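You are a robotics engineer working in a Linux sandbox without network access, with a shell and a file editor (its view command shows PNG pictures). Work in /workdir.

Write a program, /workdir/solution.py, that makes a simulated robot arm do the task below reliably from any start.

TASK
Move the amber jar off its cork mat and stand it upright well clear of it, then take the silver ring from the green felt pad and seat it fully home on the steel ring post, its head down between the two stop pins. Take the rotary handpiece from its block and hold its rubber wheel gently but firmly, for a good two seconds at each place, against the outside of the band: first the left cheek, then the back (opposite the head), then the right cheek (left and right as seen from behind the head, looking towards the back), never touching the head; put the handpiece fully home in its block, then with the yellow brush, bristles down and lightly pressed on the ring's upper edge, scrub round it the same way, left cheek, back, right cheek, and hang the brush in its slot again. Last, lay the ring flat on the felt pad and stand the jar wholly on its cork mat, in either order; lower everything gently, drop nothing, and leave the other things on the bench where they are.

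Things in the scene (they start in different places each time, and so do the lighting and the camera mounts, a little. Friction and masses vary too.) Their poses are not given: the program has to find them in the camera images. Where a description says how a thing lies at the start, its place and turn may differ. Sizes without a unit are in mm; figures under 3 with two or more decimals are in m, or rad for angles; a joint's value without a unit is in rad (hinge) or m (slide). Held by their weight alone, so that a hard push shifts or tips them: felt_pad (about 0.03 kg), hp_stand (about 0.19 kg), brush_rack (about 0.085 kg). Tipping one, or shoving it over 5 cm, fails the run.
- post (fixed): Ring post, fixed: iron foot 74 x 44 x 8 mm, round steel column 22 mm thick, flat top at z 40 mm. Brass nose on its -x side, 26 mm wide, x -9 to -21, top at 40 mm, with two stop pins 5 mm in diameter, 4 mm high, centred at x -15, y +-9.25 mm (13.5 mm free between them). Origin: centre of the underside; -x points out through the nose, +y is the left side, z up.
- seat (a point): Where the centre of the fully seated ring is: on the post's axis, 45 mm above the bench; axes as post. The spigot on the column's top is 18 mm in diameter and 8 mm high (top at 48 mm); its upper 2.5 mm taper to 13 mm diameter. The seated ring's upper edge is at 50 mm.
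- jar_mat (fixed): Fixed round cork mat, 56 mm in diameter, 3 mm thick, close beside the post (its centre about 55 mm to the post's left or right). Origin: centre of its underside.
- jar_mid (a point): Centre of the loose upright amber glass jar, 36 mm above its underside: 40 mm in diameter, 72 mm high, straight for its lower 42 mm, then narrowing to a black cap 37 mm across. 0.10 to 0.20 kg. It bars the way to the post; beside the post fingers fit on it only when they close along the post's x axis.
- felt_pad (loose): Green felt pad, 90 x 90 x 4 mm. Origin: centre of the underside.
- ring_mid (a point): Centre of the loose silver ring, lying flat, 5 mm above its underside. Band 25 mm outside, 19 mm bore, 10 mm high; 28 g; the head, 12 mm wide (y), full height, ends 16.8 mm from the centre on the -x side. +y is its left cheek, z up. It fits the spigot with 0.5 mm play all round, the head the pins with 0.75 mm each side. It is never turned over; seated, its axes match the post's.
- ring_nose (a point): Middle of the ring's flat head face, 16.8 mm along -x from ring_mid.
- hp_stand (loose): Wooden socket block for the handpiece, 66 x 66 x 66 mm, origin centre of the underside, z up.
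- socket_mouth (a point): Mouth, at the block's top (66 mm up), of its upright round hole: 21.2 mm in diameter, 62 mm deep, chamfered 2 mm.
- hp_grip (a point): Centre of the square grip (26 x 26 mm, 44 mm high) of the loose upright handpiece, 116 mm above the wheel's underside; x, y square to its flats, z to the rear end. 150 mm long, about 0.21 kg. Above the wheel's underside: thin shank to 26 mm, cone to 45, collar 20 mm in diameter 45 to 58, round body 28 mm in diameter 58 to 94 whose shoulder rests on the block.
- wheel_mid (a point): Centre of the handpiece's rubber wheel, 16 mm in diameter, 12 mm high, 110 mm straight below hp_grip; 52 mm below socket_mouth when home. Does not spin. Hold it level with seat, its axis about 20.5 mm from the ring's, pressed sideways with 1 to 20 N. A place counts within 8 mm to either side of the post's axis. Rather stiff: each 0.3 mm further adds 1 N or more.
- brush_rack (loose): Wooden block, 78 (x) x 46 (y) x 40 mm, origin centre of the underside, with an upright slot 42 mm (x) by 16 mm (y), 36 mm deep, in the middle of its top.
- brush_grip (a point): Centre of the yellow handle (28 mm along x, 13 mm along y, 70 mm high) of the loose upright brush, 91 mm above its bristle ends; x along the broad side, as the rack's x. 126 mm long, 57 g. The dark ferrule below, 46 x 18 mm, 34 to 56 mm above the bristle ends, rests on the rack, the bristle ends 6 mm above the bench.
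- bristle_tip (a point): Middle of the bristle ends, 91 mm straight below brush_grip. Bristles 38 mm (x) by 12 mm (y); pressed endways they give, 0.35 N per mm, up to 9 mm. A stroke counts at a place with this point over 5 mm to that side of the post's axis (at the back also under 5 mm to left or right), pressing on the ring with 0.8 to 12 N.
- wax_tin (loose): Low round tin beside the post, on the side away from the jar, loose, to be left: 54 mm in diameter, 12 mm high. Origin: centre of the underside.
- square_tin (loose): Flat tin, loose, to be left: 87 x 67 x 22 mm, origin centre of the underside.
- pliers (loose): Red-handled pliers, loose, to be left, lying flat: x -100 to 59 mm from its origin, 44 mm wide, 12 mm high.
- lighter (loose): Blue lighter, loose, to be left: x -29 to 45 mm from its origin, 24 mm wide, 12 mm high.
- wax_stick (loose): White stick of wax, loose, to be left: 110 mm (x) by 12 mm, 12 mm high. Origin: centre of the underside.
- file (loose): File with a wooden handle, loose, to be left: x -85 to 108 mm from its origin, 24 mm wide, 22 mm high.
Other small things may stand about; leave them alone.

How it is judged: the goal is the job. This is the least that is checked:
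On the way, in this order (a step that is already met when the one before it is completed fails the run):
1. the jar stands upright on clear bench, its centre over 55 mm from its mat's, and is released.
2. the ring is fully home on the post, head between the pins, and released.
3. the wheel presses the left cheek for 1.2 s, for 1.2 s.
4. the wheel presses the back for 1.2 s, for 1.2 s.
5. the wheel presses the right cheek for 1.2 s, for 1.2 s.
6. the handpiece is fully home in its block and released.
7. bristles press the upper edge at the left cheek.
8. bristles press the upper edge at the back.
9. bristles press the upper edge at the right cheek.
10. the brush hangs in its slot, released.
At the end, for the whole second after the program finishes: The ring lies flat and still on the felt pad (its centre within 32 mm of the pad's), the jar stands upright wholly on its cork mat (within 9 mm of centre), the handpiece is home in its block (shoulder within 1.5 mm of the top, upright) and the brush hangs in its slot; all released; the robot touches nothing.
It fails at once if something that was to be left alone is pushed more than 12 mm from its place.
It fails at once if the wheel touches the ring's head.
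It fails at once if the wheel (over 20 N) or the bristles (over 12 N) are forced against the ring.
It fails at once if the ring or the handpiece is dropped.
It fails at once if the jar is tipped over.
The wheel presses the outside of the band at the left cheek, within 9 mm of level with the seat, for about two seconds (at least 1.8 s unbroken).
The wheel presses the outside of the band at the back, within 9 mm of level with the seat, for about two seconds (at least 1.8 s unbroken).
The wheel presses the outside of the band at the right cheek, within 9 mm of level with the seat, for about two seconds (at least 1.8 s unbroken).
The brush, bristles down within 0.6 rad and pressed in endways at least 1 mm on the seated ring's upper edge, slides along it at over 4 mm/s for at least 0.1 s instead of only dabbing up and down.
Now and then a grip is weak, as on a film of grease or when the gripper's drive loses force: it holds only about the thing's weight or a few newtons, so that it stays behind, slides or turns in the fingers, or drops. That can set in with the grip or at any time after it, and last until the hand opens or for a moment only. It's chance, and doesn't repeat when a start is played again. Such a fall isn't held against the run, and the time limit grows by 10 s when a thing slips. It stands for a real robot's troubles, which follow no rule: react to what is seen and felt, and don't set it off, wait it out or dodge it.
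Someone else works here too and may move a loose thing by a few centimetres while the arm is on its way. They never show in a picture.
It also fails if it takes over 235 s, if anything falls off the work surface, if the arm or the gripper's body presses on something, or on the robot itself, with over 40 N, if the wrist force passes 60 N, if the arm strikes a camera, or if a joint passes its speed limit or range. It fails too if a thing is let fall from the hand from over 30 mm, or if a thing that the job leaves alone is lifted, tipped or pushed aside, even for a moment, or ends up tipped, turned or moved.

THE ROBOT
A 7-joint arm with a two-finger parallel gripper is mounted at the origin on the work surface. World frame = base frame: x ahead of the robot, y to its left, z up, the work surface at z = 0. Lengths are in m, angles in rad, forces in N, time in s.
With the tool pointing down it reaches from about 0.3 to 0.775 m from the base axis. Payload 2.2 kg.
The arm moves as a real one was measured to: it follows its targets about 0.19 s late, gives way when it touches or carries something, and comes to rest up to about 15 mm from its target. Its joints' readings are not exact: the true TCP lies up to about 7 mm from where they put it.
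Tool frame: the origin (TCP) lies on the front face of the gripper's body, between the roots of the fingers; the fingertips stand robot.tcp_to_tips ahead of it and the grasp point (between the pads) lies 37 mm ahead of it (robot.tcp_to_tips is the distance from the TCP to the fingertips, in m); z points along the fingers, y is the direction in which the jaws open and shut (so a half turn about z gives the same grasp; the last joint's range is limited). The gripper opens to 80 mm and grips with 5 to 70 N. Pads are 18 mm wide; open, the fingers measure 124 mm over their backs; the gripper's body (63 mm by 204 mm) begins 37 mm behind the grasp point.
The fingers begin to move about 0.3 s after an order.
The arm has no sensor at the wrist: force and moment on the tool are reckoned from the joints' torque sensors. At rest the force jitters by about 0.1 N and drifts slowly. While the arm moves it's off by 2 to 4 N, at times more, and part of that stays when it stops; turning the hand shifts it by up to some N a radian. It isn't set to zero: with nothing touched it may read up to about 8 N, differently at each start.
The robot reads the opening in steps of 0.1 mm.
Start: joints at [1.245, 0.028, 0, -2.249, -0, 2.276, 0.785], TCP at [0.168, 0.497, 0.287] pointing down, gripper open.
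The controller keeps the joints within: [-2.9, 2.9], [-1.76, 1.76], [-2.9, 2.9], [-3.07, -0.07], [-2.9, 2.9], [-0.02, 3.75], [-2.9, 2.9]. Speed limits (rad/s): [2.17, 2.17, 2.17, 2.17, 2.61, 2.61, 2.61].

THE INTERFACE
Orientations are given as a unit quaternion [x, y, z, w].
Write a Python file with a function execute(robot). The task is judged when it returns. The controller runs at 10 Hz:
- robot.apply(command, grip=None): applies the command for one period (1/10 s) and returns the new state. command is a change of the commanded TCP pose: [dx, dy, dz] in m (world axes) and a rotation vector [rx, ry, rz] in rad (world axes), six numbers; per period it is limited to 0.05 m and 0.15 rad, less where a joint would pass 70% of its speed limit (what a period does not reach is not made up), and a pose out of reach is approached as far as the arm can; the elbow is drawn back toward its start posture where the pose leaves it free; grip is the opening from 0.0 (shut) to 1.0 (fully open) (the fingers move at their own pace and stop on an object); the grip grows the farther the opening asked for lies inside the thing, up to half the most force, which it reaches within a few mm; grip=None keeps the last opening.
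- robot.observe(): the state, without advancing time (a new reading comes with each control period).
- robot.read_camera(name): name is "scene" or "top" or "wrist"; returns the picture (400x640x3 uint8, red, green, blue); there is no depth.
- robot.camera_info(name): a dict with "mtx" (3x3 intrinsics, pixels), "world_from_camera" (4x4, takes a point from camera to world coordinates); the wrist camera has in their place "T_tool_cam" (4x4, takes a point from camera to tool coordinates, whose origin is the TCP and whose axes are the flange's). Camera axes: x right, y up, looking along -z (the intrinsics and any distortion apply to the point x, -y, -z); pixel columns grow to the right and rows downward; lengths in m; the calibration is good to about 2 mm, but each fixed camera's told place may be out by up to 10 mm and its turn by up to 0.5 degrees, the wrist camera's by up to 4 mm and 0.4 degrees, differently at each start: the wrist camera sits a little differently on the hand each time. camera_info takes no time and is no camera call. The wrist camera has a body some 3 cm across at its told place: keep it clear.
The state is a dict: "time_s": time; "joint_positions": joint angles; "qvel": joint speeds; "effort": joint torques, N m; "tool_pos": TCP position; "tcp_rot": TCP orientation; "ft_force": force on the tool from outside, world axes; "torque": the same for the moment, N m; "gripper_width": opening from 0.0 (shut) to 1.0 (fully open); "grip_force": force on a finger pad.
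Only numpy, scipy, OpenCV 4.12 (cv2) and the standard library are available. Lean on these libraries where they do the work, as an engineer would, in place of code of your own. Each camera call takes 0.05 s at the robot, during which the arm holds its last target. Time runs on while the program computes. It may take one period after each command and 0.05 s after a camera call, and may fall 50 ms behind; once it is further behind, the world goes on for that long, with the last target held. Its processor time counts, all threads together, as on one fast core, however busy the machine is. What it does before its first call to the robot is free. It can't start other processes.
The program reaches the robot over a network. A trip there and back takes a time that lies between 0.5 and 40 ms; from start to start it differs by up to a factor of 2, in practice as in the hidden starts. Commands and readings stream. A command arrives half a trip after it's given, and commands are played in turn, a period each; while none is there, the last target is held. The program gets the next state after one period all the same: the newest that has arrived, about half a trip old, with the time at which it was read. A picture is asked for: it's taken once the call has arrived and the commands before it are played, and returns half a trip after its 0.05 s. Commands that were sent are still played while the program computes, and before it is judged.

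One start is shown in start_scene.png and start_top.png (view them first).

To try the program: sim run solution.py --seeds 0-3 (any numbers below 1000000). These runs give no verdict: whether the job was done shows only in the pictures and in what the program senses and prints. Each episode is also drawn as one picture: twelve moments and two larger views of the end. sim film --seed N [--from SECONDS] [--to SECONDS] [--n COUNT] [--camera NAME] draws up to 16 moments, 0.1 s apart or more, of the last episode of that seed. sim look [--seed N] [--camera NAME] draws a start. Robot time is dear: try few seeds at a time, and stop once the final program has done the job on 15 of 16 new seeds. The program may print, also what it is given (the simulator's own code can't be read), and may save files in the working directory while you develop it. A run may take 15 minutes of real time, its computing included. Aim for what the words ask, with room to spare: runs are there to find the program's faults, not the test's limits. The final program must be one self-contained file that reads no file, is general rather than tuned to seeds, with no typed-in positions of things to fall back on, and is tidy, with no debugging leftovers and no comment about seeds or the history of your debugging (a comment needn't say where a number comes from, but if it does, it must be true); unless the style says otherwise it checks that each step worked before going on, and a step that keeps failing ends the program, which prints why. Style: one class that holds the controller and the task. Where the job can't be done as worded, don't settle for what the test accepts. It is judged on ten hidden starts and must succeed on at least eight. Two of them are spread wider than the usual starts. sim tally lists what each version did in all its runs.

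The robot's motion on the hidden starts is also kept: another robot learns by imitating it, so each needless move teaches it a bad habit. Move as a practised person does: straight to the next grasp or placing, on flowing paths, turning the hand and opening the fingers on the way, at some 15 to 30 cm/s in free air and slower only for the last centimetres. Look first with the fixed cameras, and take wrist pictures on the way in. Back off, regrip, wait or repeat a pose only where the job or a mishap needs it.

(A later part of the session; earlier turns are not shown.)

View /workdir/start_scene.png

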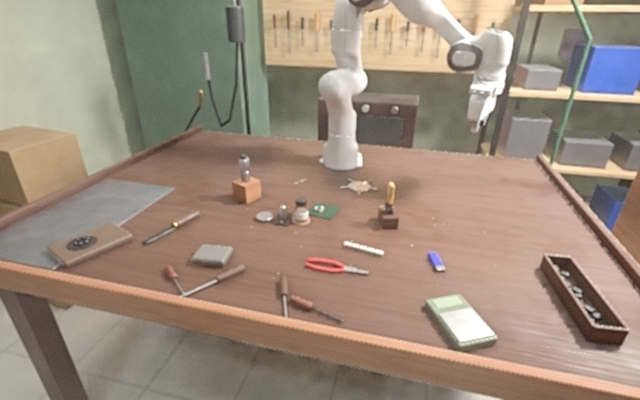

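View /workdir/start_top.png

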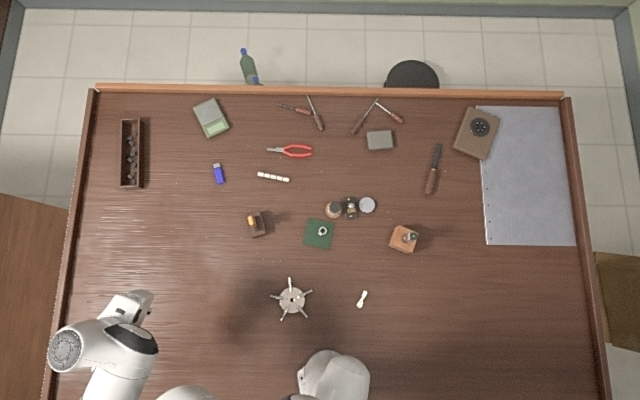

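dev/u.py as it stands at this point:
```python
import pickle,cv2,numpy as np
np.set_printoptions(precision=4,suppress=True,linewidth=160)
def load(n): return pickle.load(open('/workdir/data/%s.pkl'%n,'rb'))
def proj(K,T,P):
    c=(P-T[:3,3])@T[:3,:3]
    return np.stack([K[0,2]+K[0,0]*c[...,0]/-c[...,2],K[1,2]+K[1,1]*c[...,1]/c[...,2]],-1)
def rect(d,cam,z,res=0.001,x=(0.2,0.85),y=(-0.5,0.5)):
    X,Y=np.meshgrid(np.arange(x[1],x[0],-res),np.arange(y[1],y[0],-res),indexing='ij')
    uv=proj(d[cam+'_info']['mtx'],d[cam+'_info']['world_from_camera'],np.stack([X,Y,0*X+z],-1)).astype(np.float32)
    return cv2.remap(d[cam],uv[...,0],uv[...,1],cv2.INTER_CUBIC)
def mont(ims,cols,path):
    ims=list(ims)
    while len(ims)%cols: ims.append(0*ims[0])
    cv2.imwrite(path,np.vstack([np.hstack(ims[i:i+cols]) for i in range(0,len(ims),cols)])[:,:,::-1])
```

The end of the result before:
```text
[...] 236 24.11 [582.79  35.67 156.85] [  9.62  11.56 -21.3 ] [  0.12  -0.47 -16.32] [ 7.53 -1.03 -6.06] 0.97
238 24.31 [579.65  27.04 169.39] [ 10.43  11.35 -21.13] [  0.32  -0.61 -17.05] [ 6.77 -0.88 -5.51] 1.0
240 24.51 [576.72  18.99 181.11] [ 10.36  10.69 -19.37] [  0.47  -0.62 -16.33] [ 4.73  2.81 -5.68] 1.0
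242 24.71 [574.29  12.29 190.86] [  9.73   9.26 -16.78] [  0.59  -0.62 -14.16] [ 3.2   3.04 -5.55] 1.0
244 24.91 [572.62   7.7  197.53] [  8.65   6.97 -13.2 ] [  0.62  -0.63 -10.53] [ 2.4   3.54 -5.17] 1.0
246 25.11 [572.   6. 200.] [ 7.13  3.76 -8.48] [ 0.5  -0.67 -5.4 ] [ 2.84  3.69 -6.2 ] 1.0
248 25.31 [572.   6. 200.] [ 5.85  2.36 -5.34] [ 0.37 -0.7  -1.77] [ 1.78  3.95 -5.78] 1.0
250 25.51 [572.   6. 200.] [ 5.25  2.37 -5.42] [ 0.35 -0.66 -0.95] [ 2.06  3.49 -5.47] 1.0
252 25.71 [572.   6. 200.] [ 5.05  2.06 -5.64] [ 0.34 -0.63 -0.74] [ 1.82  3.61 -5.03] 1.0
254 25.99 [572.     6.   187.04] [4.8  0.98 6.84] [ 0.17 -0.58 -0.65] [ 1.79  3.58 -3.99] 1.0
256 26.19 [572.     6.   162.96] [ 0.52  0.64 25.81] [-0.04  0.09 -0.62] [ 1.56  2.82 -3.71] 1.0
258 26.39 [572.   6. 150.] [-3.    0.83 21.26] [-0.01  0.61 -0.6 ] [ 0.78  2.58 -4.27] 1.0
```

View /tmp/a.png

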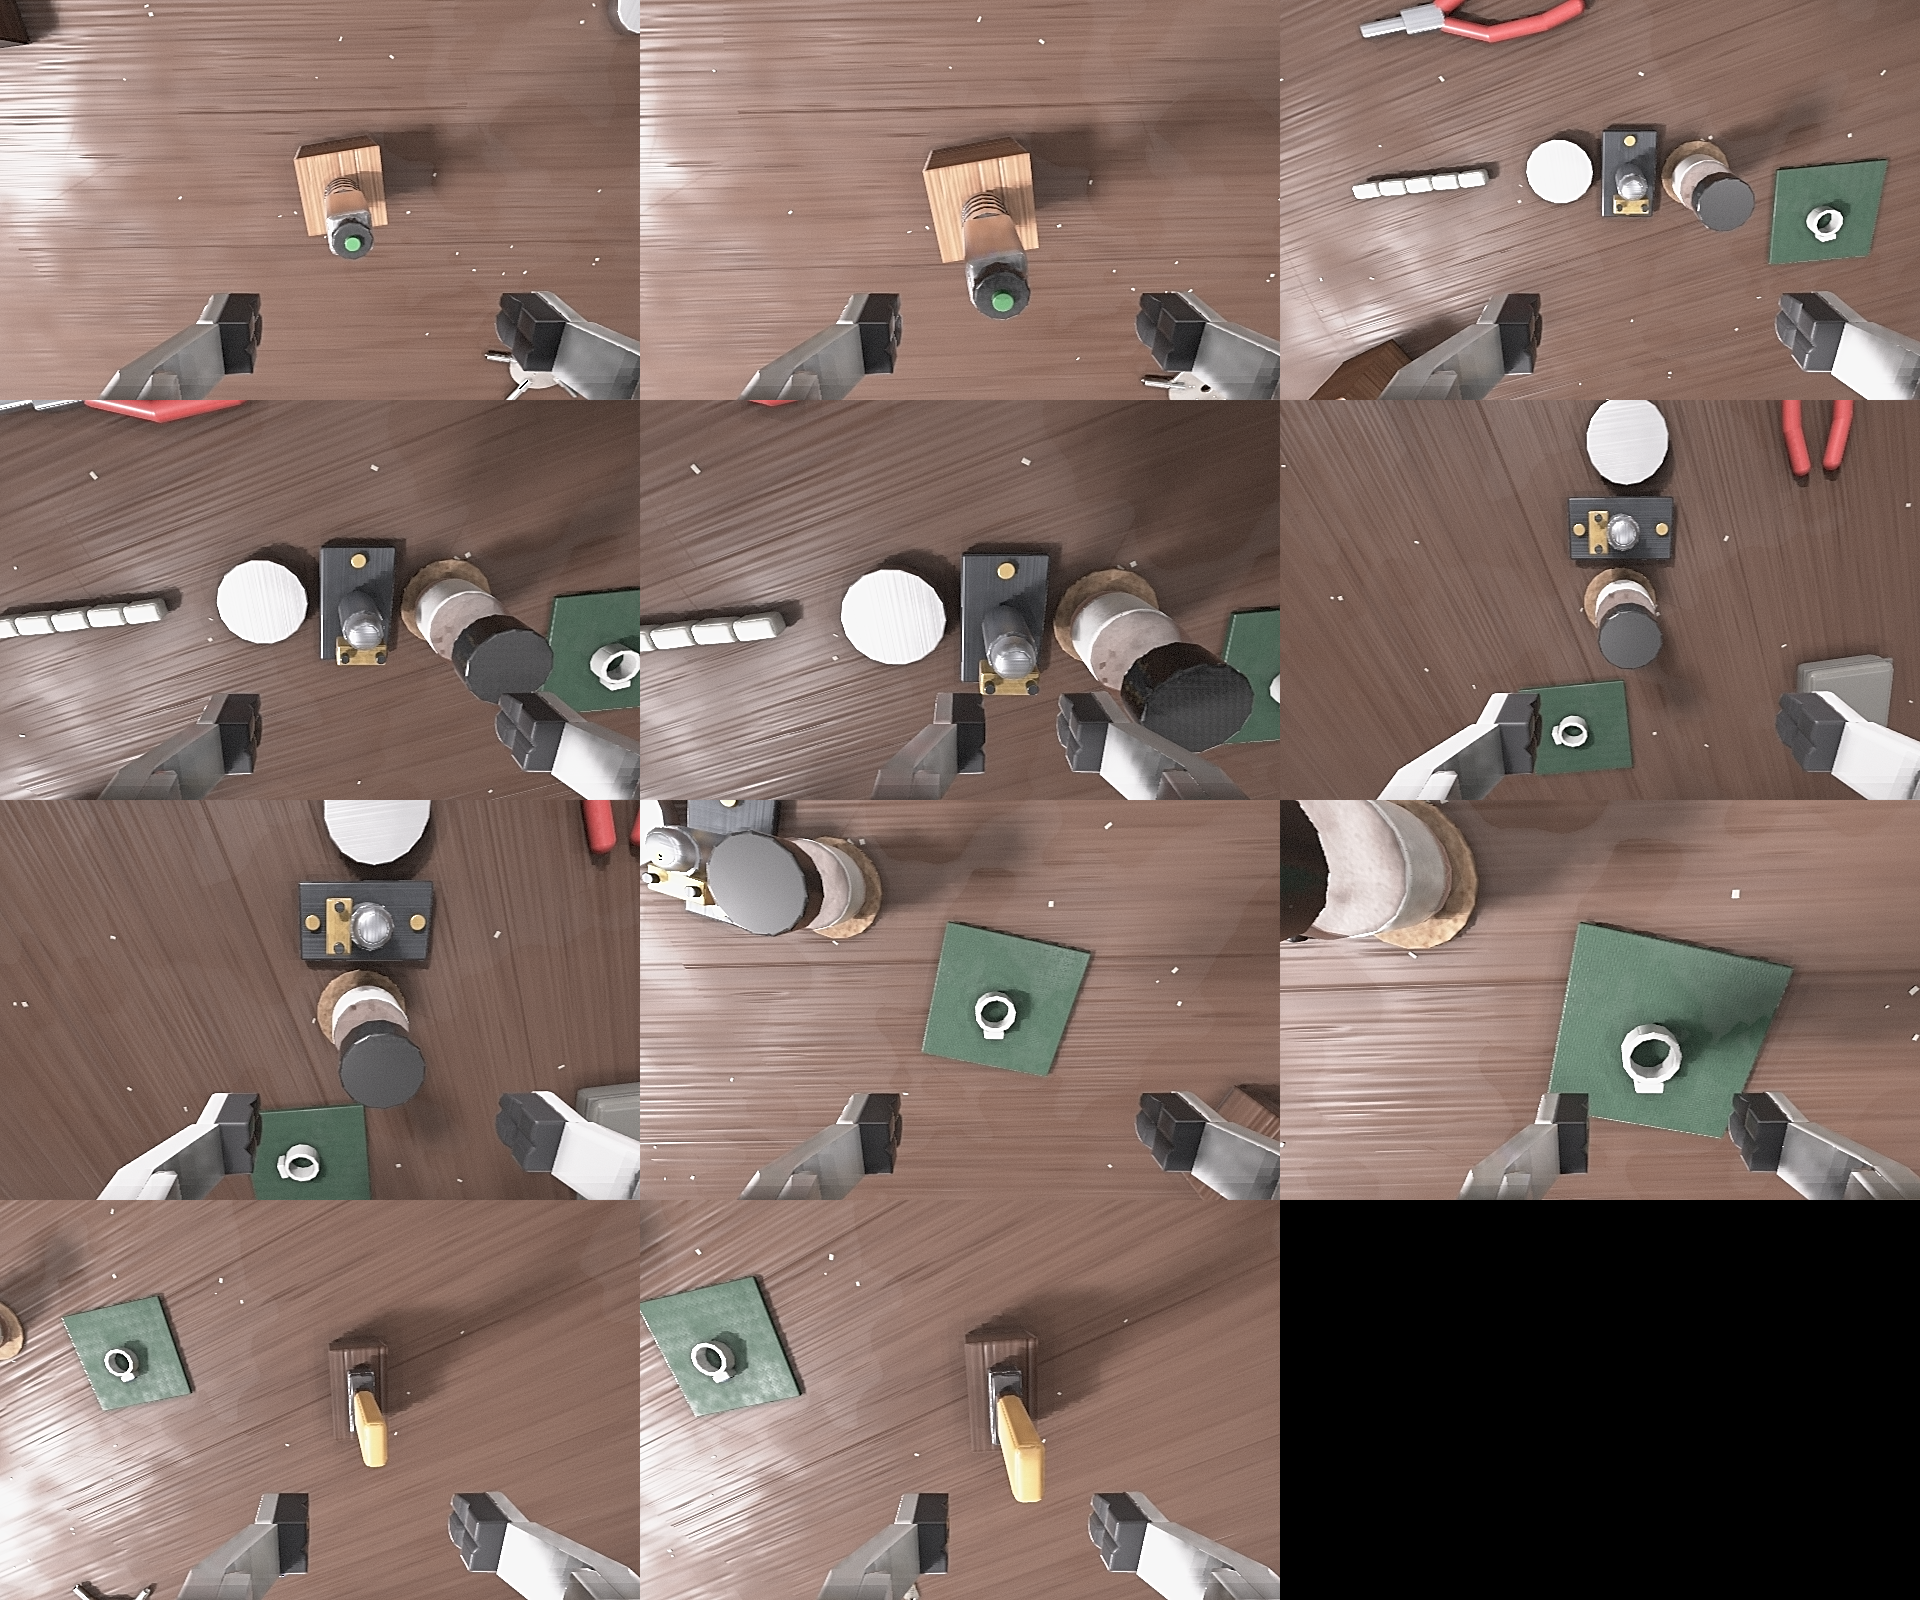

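```bash
cd /workdir/dev; cat > kin.py <<'E'
import numpy as np
from scipy.spatial.transform import Rotation as R
DH=[(0,.333,0),(0,0,-np.pi/2),(0,.316,np.pi/2),(.0825,0,np.pi/2),(-.0825,.384,-np.pi/2),(0,0,np.pi/2),(.088,0,np.pi/2)]
def frames(q):
    T=np.eye(4);out=[]
    for (a,d,al),t in zip(DH,q):
        c,s,ca,sa=np.cos(t),np.sin(t),np.cos(al),np.sin(al)
        T=T@np.array([[c,-s,0,a],[s*ca,c*ca,-sa,-d*sa],[s*sa,c*sa,ca,d*ca],[0,0,0,1]]);out.append(T)
    return out
def jac(q,p):
    F=frames(q); return np.array([np.r_[np.cross(T[:3,2],p-T[:3,3]),T[:3,2]] for T in F]).T
E
python3 - <<'E'
from u import *; from kin import *
log,pics=load('p1')
for i in (0,50,200,300):
    s=log[i][2]; T=frames(s['joint_positions'])[-1]
    print(T[:3,:3].T@(s['tool_pos']-T[:3,3]),(R.from_matrix(T[:3,:3]).inv()*R.from_quat(s['tcp_rot'])).as_rotvec())
np.set_printoptions(precision=1,linewidth=200)
for i in list(range(60,230,3)):
    cp,cq,s=log[i]; J=jac(s['joint_positions'],s['tool_pos'])
    e=np.r_[cp-s['tool_pos'],(R.from_quat(cq)*R.from_quat(s['tcp_rot']).inv()).as_rotvec()]
    print(i,np.linalg.pinv(J)@e*1e3,(log[i+1][2]['joint_positions']-log[i-1][2]['joint_positions'])*5e3,s['effort'])
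def crop(i,x,y,w=80): return cv2.resize(pics[i][1][y-w:y+w,x-w:x+w],(640,640),interpolation=cv2.INTER_CUBIC)
mont([crop(1,345,240,90),crop(4,365,220),crop(6,365,130),crop(6,370,235),crop(8,372,255,50),crop(10,370,215,95)],3,'/tmp/a.png')
E
```

View /tmp/a.png

```text
[-0.    -0.     0.173] [ 0.     -0.     -0.7854]
[-0.    -0.     0.173] [ 0.     -0.     -0.7854]
[-0.    -0.     0.173] [ 0.     -0.     -0.7854]
[-0.    -0.     0.173] [ 0.     -0.     -0.7854]
60 [-14.9  83.2  14.2   3.7  30.7  89.  -27.3] [-84.3 304.5  96.   -1.3   0.  292.1   0. ] [  2.2 -36.9   2.8  17.2   1.2   1.4  -0.5]
63 [-13.4   9.1  10.7  10.3  19.9  18.4 -20.5] [-56.3 139.6  60.4  -0.    0.  121.4   0. ] [  2.4 -43.1   2.7  19.5   1.    2.   -0.5]
66 [ -9.6   1.3   7.2   7.9  12.8  11.6 -15.8] [-41.   -0.   40.   10.4   0.    0.    0. ] [  1.9 -42.    2.6  18.9   0.6   1.9  -0.4]
69 [ -7.2  16.7   5.5   7.6   8.6  26.6 -13. ] [-28.    0.6  29.    0.   -0.    7.    0. ] [  2.  -41.8   3.   18.8   0.3   2.   -0.4]
72 [ -7.7  45.4   6.4  10.6   8.8  48.9 -13.1] [-43.  113.   46.    0.   -0.  116.8  -0. ] [  2.  -39.2   3.1  16.4   0.    1.5  -0.4]
75 [-4.8 13.5  2.7 12.7  2.6 18.3 -9. ] [-29.3  64.7  31.3  -0.   -2.8  57.1   0. ] [  2.7 -41.9   3.9  17.2  -0.2   1.4  -0.4]
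78 [-3.   9.7  1.  12.5  0.9 14.1 -5.5] [-25.   -0.   23.5   0.  -16.7   3.3   0. ] [  2.5 -41.1   3.9  16.9  -0.2   1.5  -0.3]
81 [-1.8  9.5  0.1 12.5  0.7 13.9 -2. ] [-22.8   0.   21.5  -0.  -16.2   1.1   0. ] [  2.6 -41.    4.1  16.9  -0.2   1.5  -0.2]
84 [-0.6 10.7 -0.9 15.1  0.6 12.5  1.7] [-23.8   0.   22.1   0.5 -16.4   0.8   0.4] [  2.6 -41.1   4.1  16.9  -0.3   1.5  -0.1]
87 [-0.8 15.2 -1.1 21.5  0.7  8.9  2.3] [-17.6  -0.   16.6  11.7 -14.4  -0.    8.3] [  2.7 -41.    4.4  17.4  -0.2   1.5  -0.1]
90 [-0.9 19.7 -1.1 26.1  0.7  5.4  2.5] [-17.4   0.1  15.6  12.1 -13.3  -0.    7.5] [  2.8 -41.2   4.5  17.8  -0.2   1.5  -0.1]
93 [-0.9 22.8 -1.1 29.7  0.6  1.8  2.6] [-15.   11.9  13.6  20.8 -11.6  -0.    6.8] [  3.3 -41.    5.3  18.   -0.1   1.5  -0.1]
96 [-1.  22.6 -1.1 30.9  0.6 -1.9  2.6] [-13.4  16.8  12.   25.  -10.2  -0.    5.9] [  3.2 -40.9   5.   18.   -0.1   1.4  -0.1]
99 [-1.  22.2 -1.2 31.8  0.5 -5.6  2.6] [-12.   15.8  10.6  24.7  -9.   -0.    5.1] [  3.2 -41.1   5.3  17.9  -0.1   1.2  -0.1]
102 [-1.  22.1 -1.2 32.9  0.5 -9.3  2.6] [-10.7  15.9   9.4  24.7  -8.   -0.    4.4] [  3.1 -41.1   5.1  17.9  -0.1   1.   -0.1]
105 [ -0.7  18.9  -1.3  28.6   0.4 -10.6   2.8] [-9.2 12.1  8.3 17.1 -7.1  0.   4.1] [  2.9 -41.5   4.9  18.   -0.1   1.1  -0. ]
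108 [-0.5 15.8 -1.3 23.9  0.4 -9.4  3. ] [-7.1  0.6  7.3  0.8 -6.6 -0.   4.7] [  2.9 -41.9   4.9  18.4  -0.1   1.2  -0.1]
111 [-0.2 11.1 -1.3 15.5  0.4 -5.6  3.1] [-5.4  0.   6.4 -0.  -5.9 -0.   5.3] [  2.9 -41.9   5.   17.9  -0.1   1.2  -0.1]
114 [-0.   6.5 -1.3  7.2  0.3 -1.8  3. ] [-4.6 -0.   5.6 -0.  -5.2 -0.   4.8] [  3.  -41.8   5.1  17.2  -0.1   1.1  -0. ]
117 [ 0.1  1.8 -1.3 -1.2  0.3  2.   2.9] [-3.9  0.   4.9 -3.3 -4.5 -0.   4.3] [  3.  -42.    5.2  16.7  -0.1   1.2  -0.1]
120 [ 0.2 -2.9 -1.3 -6.7  0.3  5.7  2.8] [ -3.1   0.    4.2 -11.8  -4.    0.    4. ] [  2.9 -41.9   5.   16.2  -0.2   1.1  -0.1]
123 [  0.3  -7.5  -1.3 -11.6   0.3   9.5   2.7] [ -2.5   0.    3.7 -11.4  -3.5   0.    3.6] [  2.5 -42.1   4.6  15.7  -0.2   0.9  -0.1]
126 [  0.4 -12.1  -1.3 -16.5   0.3  13.2   2.7] [ -2.1   0.    3.2 -11.4  -3.   -0.    3.3] [  2.9 -42.1   5.1  15.3  -0.2   1.   -0.2]
129 [  0.2 -13.6  -1.3 -16.1   0.4  14.5   2.4] [-2.1  0.   2.8 -6.9 -2.7  0.   2.7] [  3.  -42.7   5.2  15.8  -0.1   1.4  -0.1]
132 [  1.2 -13.5  -1.1 -15.3   0.3  14.4   3.6] [-2.3 -0.   2.8  0.  -2.4  0.   2.4] [  2.9 -42.8   5.1  15.9  -0.2   1.4  -0.1]
135 [  2.9 -13.   -1.2 -14.5  -0.3  14.    5.7] [-0.   0.  10.4  0.  -4.5 -0.  12.9] [  3.  -42.9   5.   16.2  -0.2   1.6  -0.1]
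138 [  3.8 -12.6  -1.7 -13.6  -1.3  13.6   6.8] [-0.  -0.   9.4 -0.  -4.1 -0.  12.4] [  3.1 -43.1   5.1  16.6  -0.1   1.7  -0.1]
141 [  4.9 -12.1  -2.1 -12.6  -2.2  13.2   8. ] [ 0.  -0.   9.3 -0.  -3.8 -0.  12.1] [  3.9 -43.3   5.8  16.7  -0.1   1.7  -0.1]
144 [  6.1 -11.6  -2.5 -11.7  -3.1  12.8   9.3] [-0.  -0.   9.2 -0.  -3.5 -0.  11.8] [  4.3 -43.5   5.9  16.8  -0.1   1.7  -0.1]
147 [  7.2 -11.1  -3.  -10.7  -4.1  12.4  10.7] [-0.   0.   9.1 -0.  -3.3 -0.  11.6] [  4.6 -43.4   6.1  16.9  -0.    1.8  -0.1]
150 [  8.4 -10.5  -3.4  -9.7  -5.1  12.   12. ] [-0.   0.   9.1 -0.  -3.1 -0.  11.4] [  5.  -43.7   6.4  17.4  -0.    1.9  -0.1]
153 [  7.8 -10.3  -4.2  -9.3  -5.9  11.8  11.1] [ 0.  -0.   5.4 -0.  -1.8  0.   6.6] [  4.9 -43.6   6.2  17.   -0.    1.7  -0.2]
156 [  6.5 -10.5  -4.5  -9.7  -5.8  12.    9.5] [-0.  -0.   0.  -0.  -0.  -0.   0.1] [  4.8 -43.6   6.1  17.1  -0.1   1.7  -0.1]
159 [  3.5 -11.1  -5.  -10.7  -5.5  12.4   5.8] [-0.  0. -0.  0.  0. -0. -0.] [  4.1 -43.7   5.5  17.   -0.1   1.8  -0.1]
162 [  0.5 -11.6  -5.4 -11.7  -5.1  12.8   2.1] [-0.1  0.  -0.   0.   0.  -0.  -0. ] [  3.6 -43.6   5.   17.   -0.    1.8  -0.2]
165 [ -1.7 -12.2  -5.6 -12.7  -5.   13.3  -1.5] [-9.5  0.  -0.   0.  -0.   0.  -0. ] [  3.6 -43.6   5.   16.9  -0.    1.7  -0.3]
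168 [ -2.4 -12.7  -4.9 -13.6  -5.6  13.7  -4.5] [-11.5   0.    0.    0.   -0.9   0.    0. ] [  3.  -43.6   4.4  16.7  -0.1   1.7  -0.3]
171 [ -3.4 -13.2  -4.2 -14.5  -5.8  14.1  -7.6] [-10.5   0.    0.   -0.   -2.   -0.    0. ] [  3.3 -44.5   4.8  17.5  -0.    2.   -0.4]
174 [ -4.4 -13.7  -3.5 -15.4  -5.9  14.5 -10.6] [-10.8   0.    0.    0.   -2.2   0.   -0. ] [  2.8 -44.5   4.2  17.5  -0.1   2.1  -0.5]
177 [ -3.4 -13.9  -2.5 -15.7  -6.1  14.6 -11.2] [-7.3  0.   0.  -0.  -1.7  0.  -0. ] [  2.8 -44.1   4.1  17.   -0.1   1.9  -0.5]
180 [ -3.1 -15.4  -2.3 -15.9  -6.1  13.4 -11. ] [ 0.  -0.   0.   0.  -0.6 -0.  -0. ] [  3.  -44.    4.4  16.9  -0.1   1.8  -0.5]
183 [ -3.1 -19.8  -2.3 -16.6  -6.1   9.6 -10.9] [-0.  -1.4  0.  -0.  -0.5 -0.   0. ] [  3.  -44.6   4.4  17.2  -0.1   1.8  -0.5]
186 [ -3.1 -22.2  -2.3 -17.2  -6.1   5.7 -10.8] [ -0.  -11.8   0.    0.   -0.4  -0.   -0. ] [  3.3 -44.5   4.7  16.9  -0.1   1.5  -0.6]
189 [ -3.2 -23.   -2.3 -17.8  -6.    1.9 -10.8] [  0.  -11.1  -0.    0.   -0.4   0.   -0. ] [  3.2 -45.1   4.7  17.4  -0.    1.6  -0.6]
192 [ -3.2 -24.2  -2.3 -18.3  -6.   -2.  -10.7] [  0.  -10.9  -0.   -0.5  -0.4   0.   -0. ] [  2.9 -44.3   4.3  16.7  -0.2   1.2  -0.5]
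195 [ -3.2 -25.   -2.3 -18.1  -6.   -5.9 -10.6] [ -0.  -13.5   0.   -4.4  -0.4  -0.   -0. ] [  2.8 -44.3   4.2  16.7  -0.2   1.1  -0.5]
198 [ -3.2 -25.2  -2.3 -17.1  -6.   -9.9 -10.6] [  0.  -14.    0.   -4.9  -0.3   0.   -0. ] [  2.8 -44.3   4.2  16.8  -0.2   1.   -0.5]
201 [ -3.2 -22.6  -2.3 -15.7  -5.9 -11.2 -10.5] [  0.  -10.4  -0.   -4.6  -0.2   0.   -0. ] [  3.  -44.    4.5  16.4  -0.1   0.6  -0.6]
204 [ -3.3 -20.   -2.2 -14.7  -5.8 -10.  -10.6] [-0.  -0.   0.  -1.7 -0.2  0.   0. ] [  3.  -44.1   4.5  16.5  -0.1   0.7  -0.5]
207 [ -3.3 -15.6  -2.2 -12.9  -5.7  -6.1 -10.6] [-0.  -0.   0.  -6.7 -0.2 -0.  -0. ] [  2.9 -43.1   4.4  16.2  -0.1   0.7  -0.6]
210 [ -3.4 -11.2  -2.1 -10.3  -5.6  -2.2 -10.7] [ 0.   0.  -0.  -6.7 -0.2  0.  -0. ] [  2.4 -42.6   3.9  16.   -0.2   0.7  -0.5]
213 [ -3.4  -6.7  -2.1  -7.7  -5.5   1.7 -10.7] [ 0.   0.  -0.  -6.6 -0.1 -0.  -0. ] [  2.4 -42.1   3.8  15.8  -0.3   0.7  -0.6]
216 [ -3.5  -2.3  -2.   -5.2  -5.4   5.5 -10.8] [-0.   0.  -0.  -6.5 -0.1  0.   0. ] [  2.4 -41.5   3.9  15.8  -0.3   0.9  -0.6]
219 [ -3.5   2.2  -1.9  -2.7  -5.4   9.4 -10.8] [-0.1 -0.  -0.  -6.4 -0.1  0.   0. ] [  2.2 -41.1   3.7  15.6  -0.3   0.9  -0.5]
222 [ -3.5   6.6  -1.9  -0.1  -5.3  13.3 -10.8] [-0.1  0.1 -0.  -6.3 -0.1  0.   0. ] [  2.4 -40.8   3.9  15.7  -0.3   1.1  -0.6]
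225 [ -3.5   7.1  -1.8   1.1  -5.2  14.6 -10.8] [-0.1  6.3  0.  -0.1 -0.1  0.   0. ] [  2.6 -40.4   4.   15.5  -0.2   1.1  -0.5]
228 [ -6.4   4.5   0.4   0.1  -7.3  13.7 -22.7] [-0.4  0.   0.   0.  -6.2 -0.  -0.1] [  2.6 -40.5   4.1  15.7  -0.2   1.1  -0.5]
```

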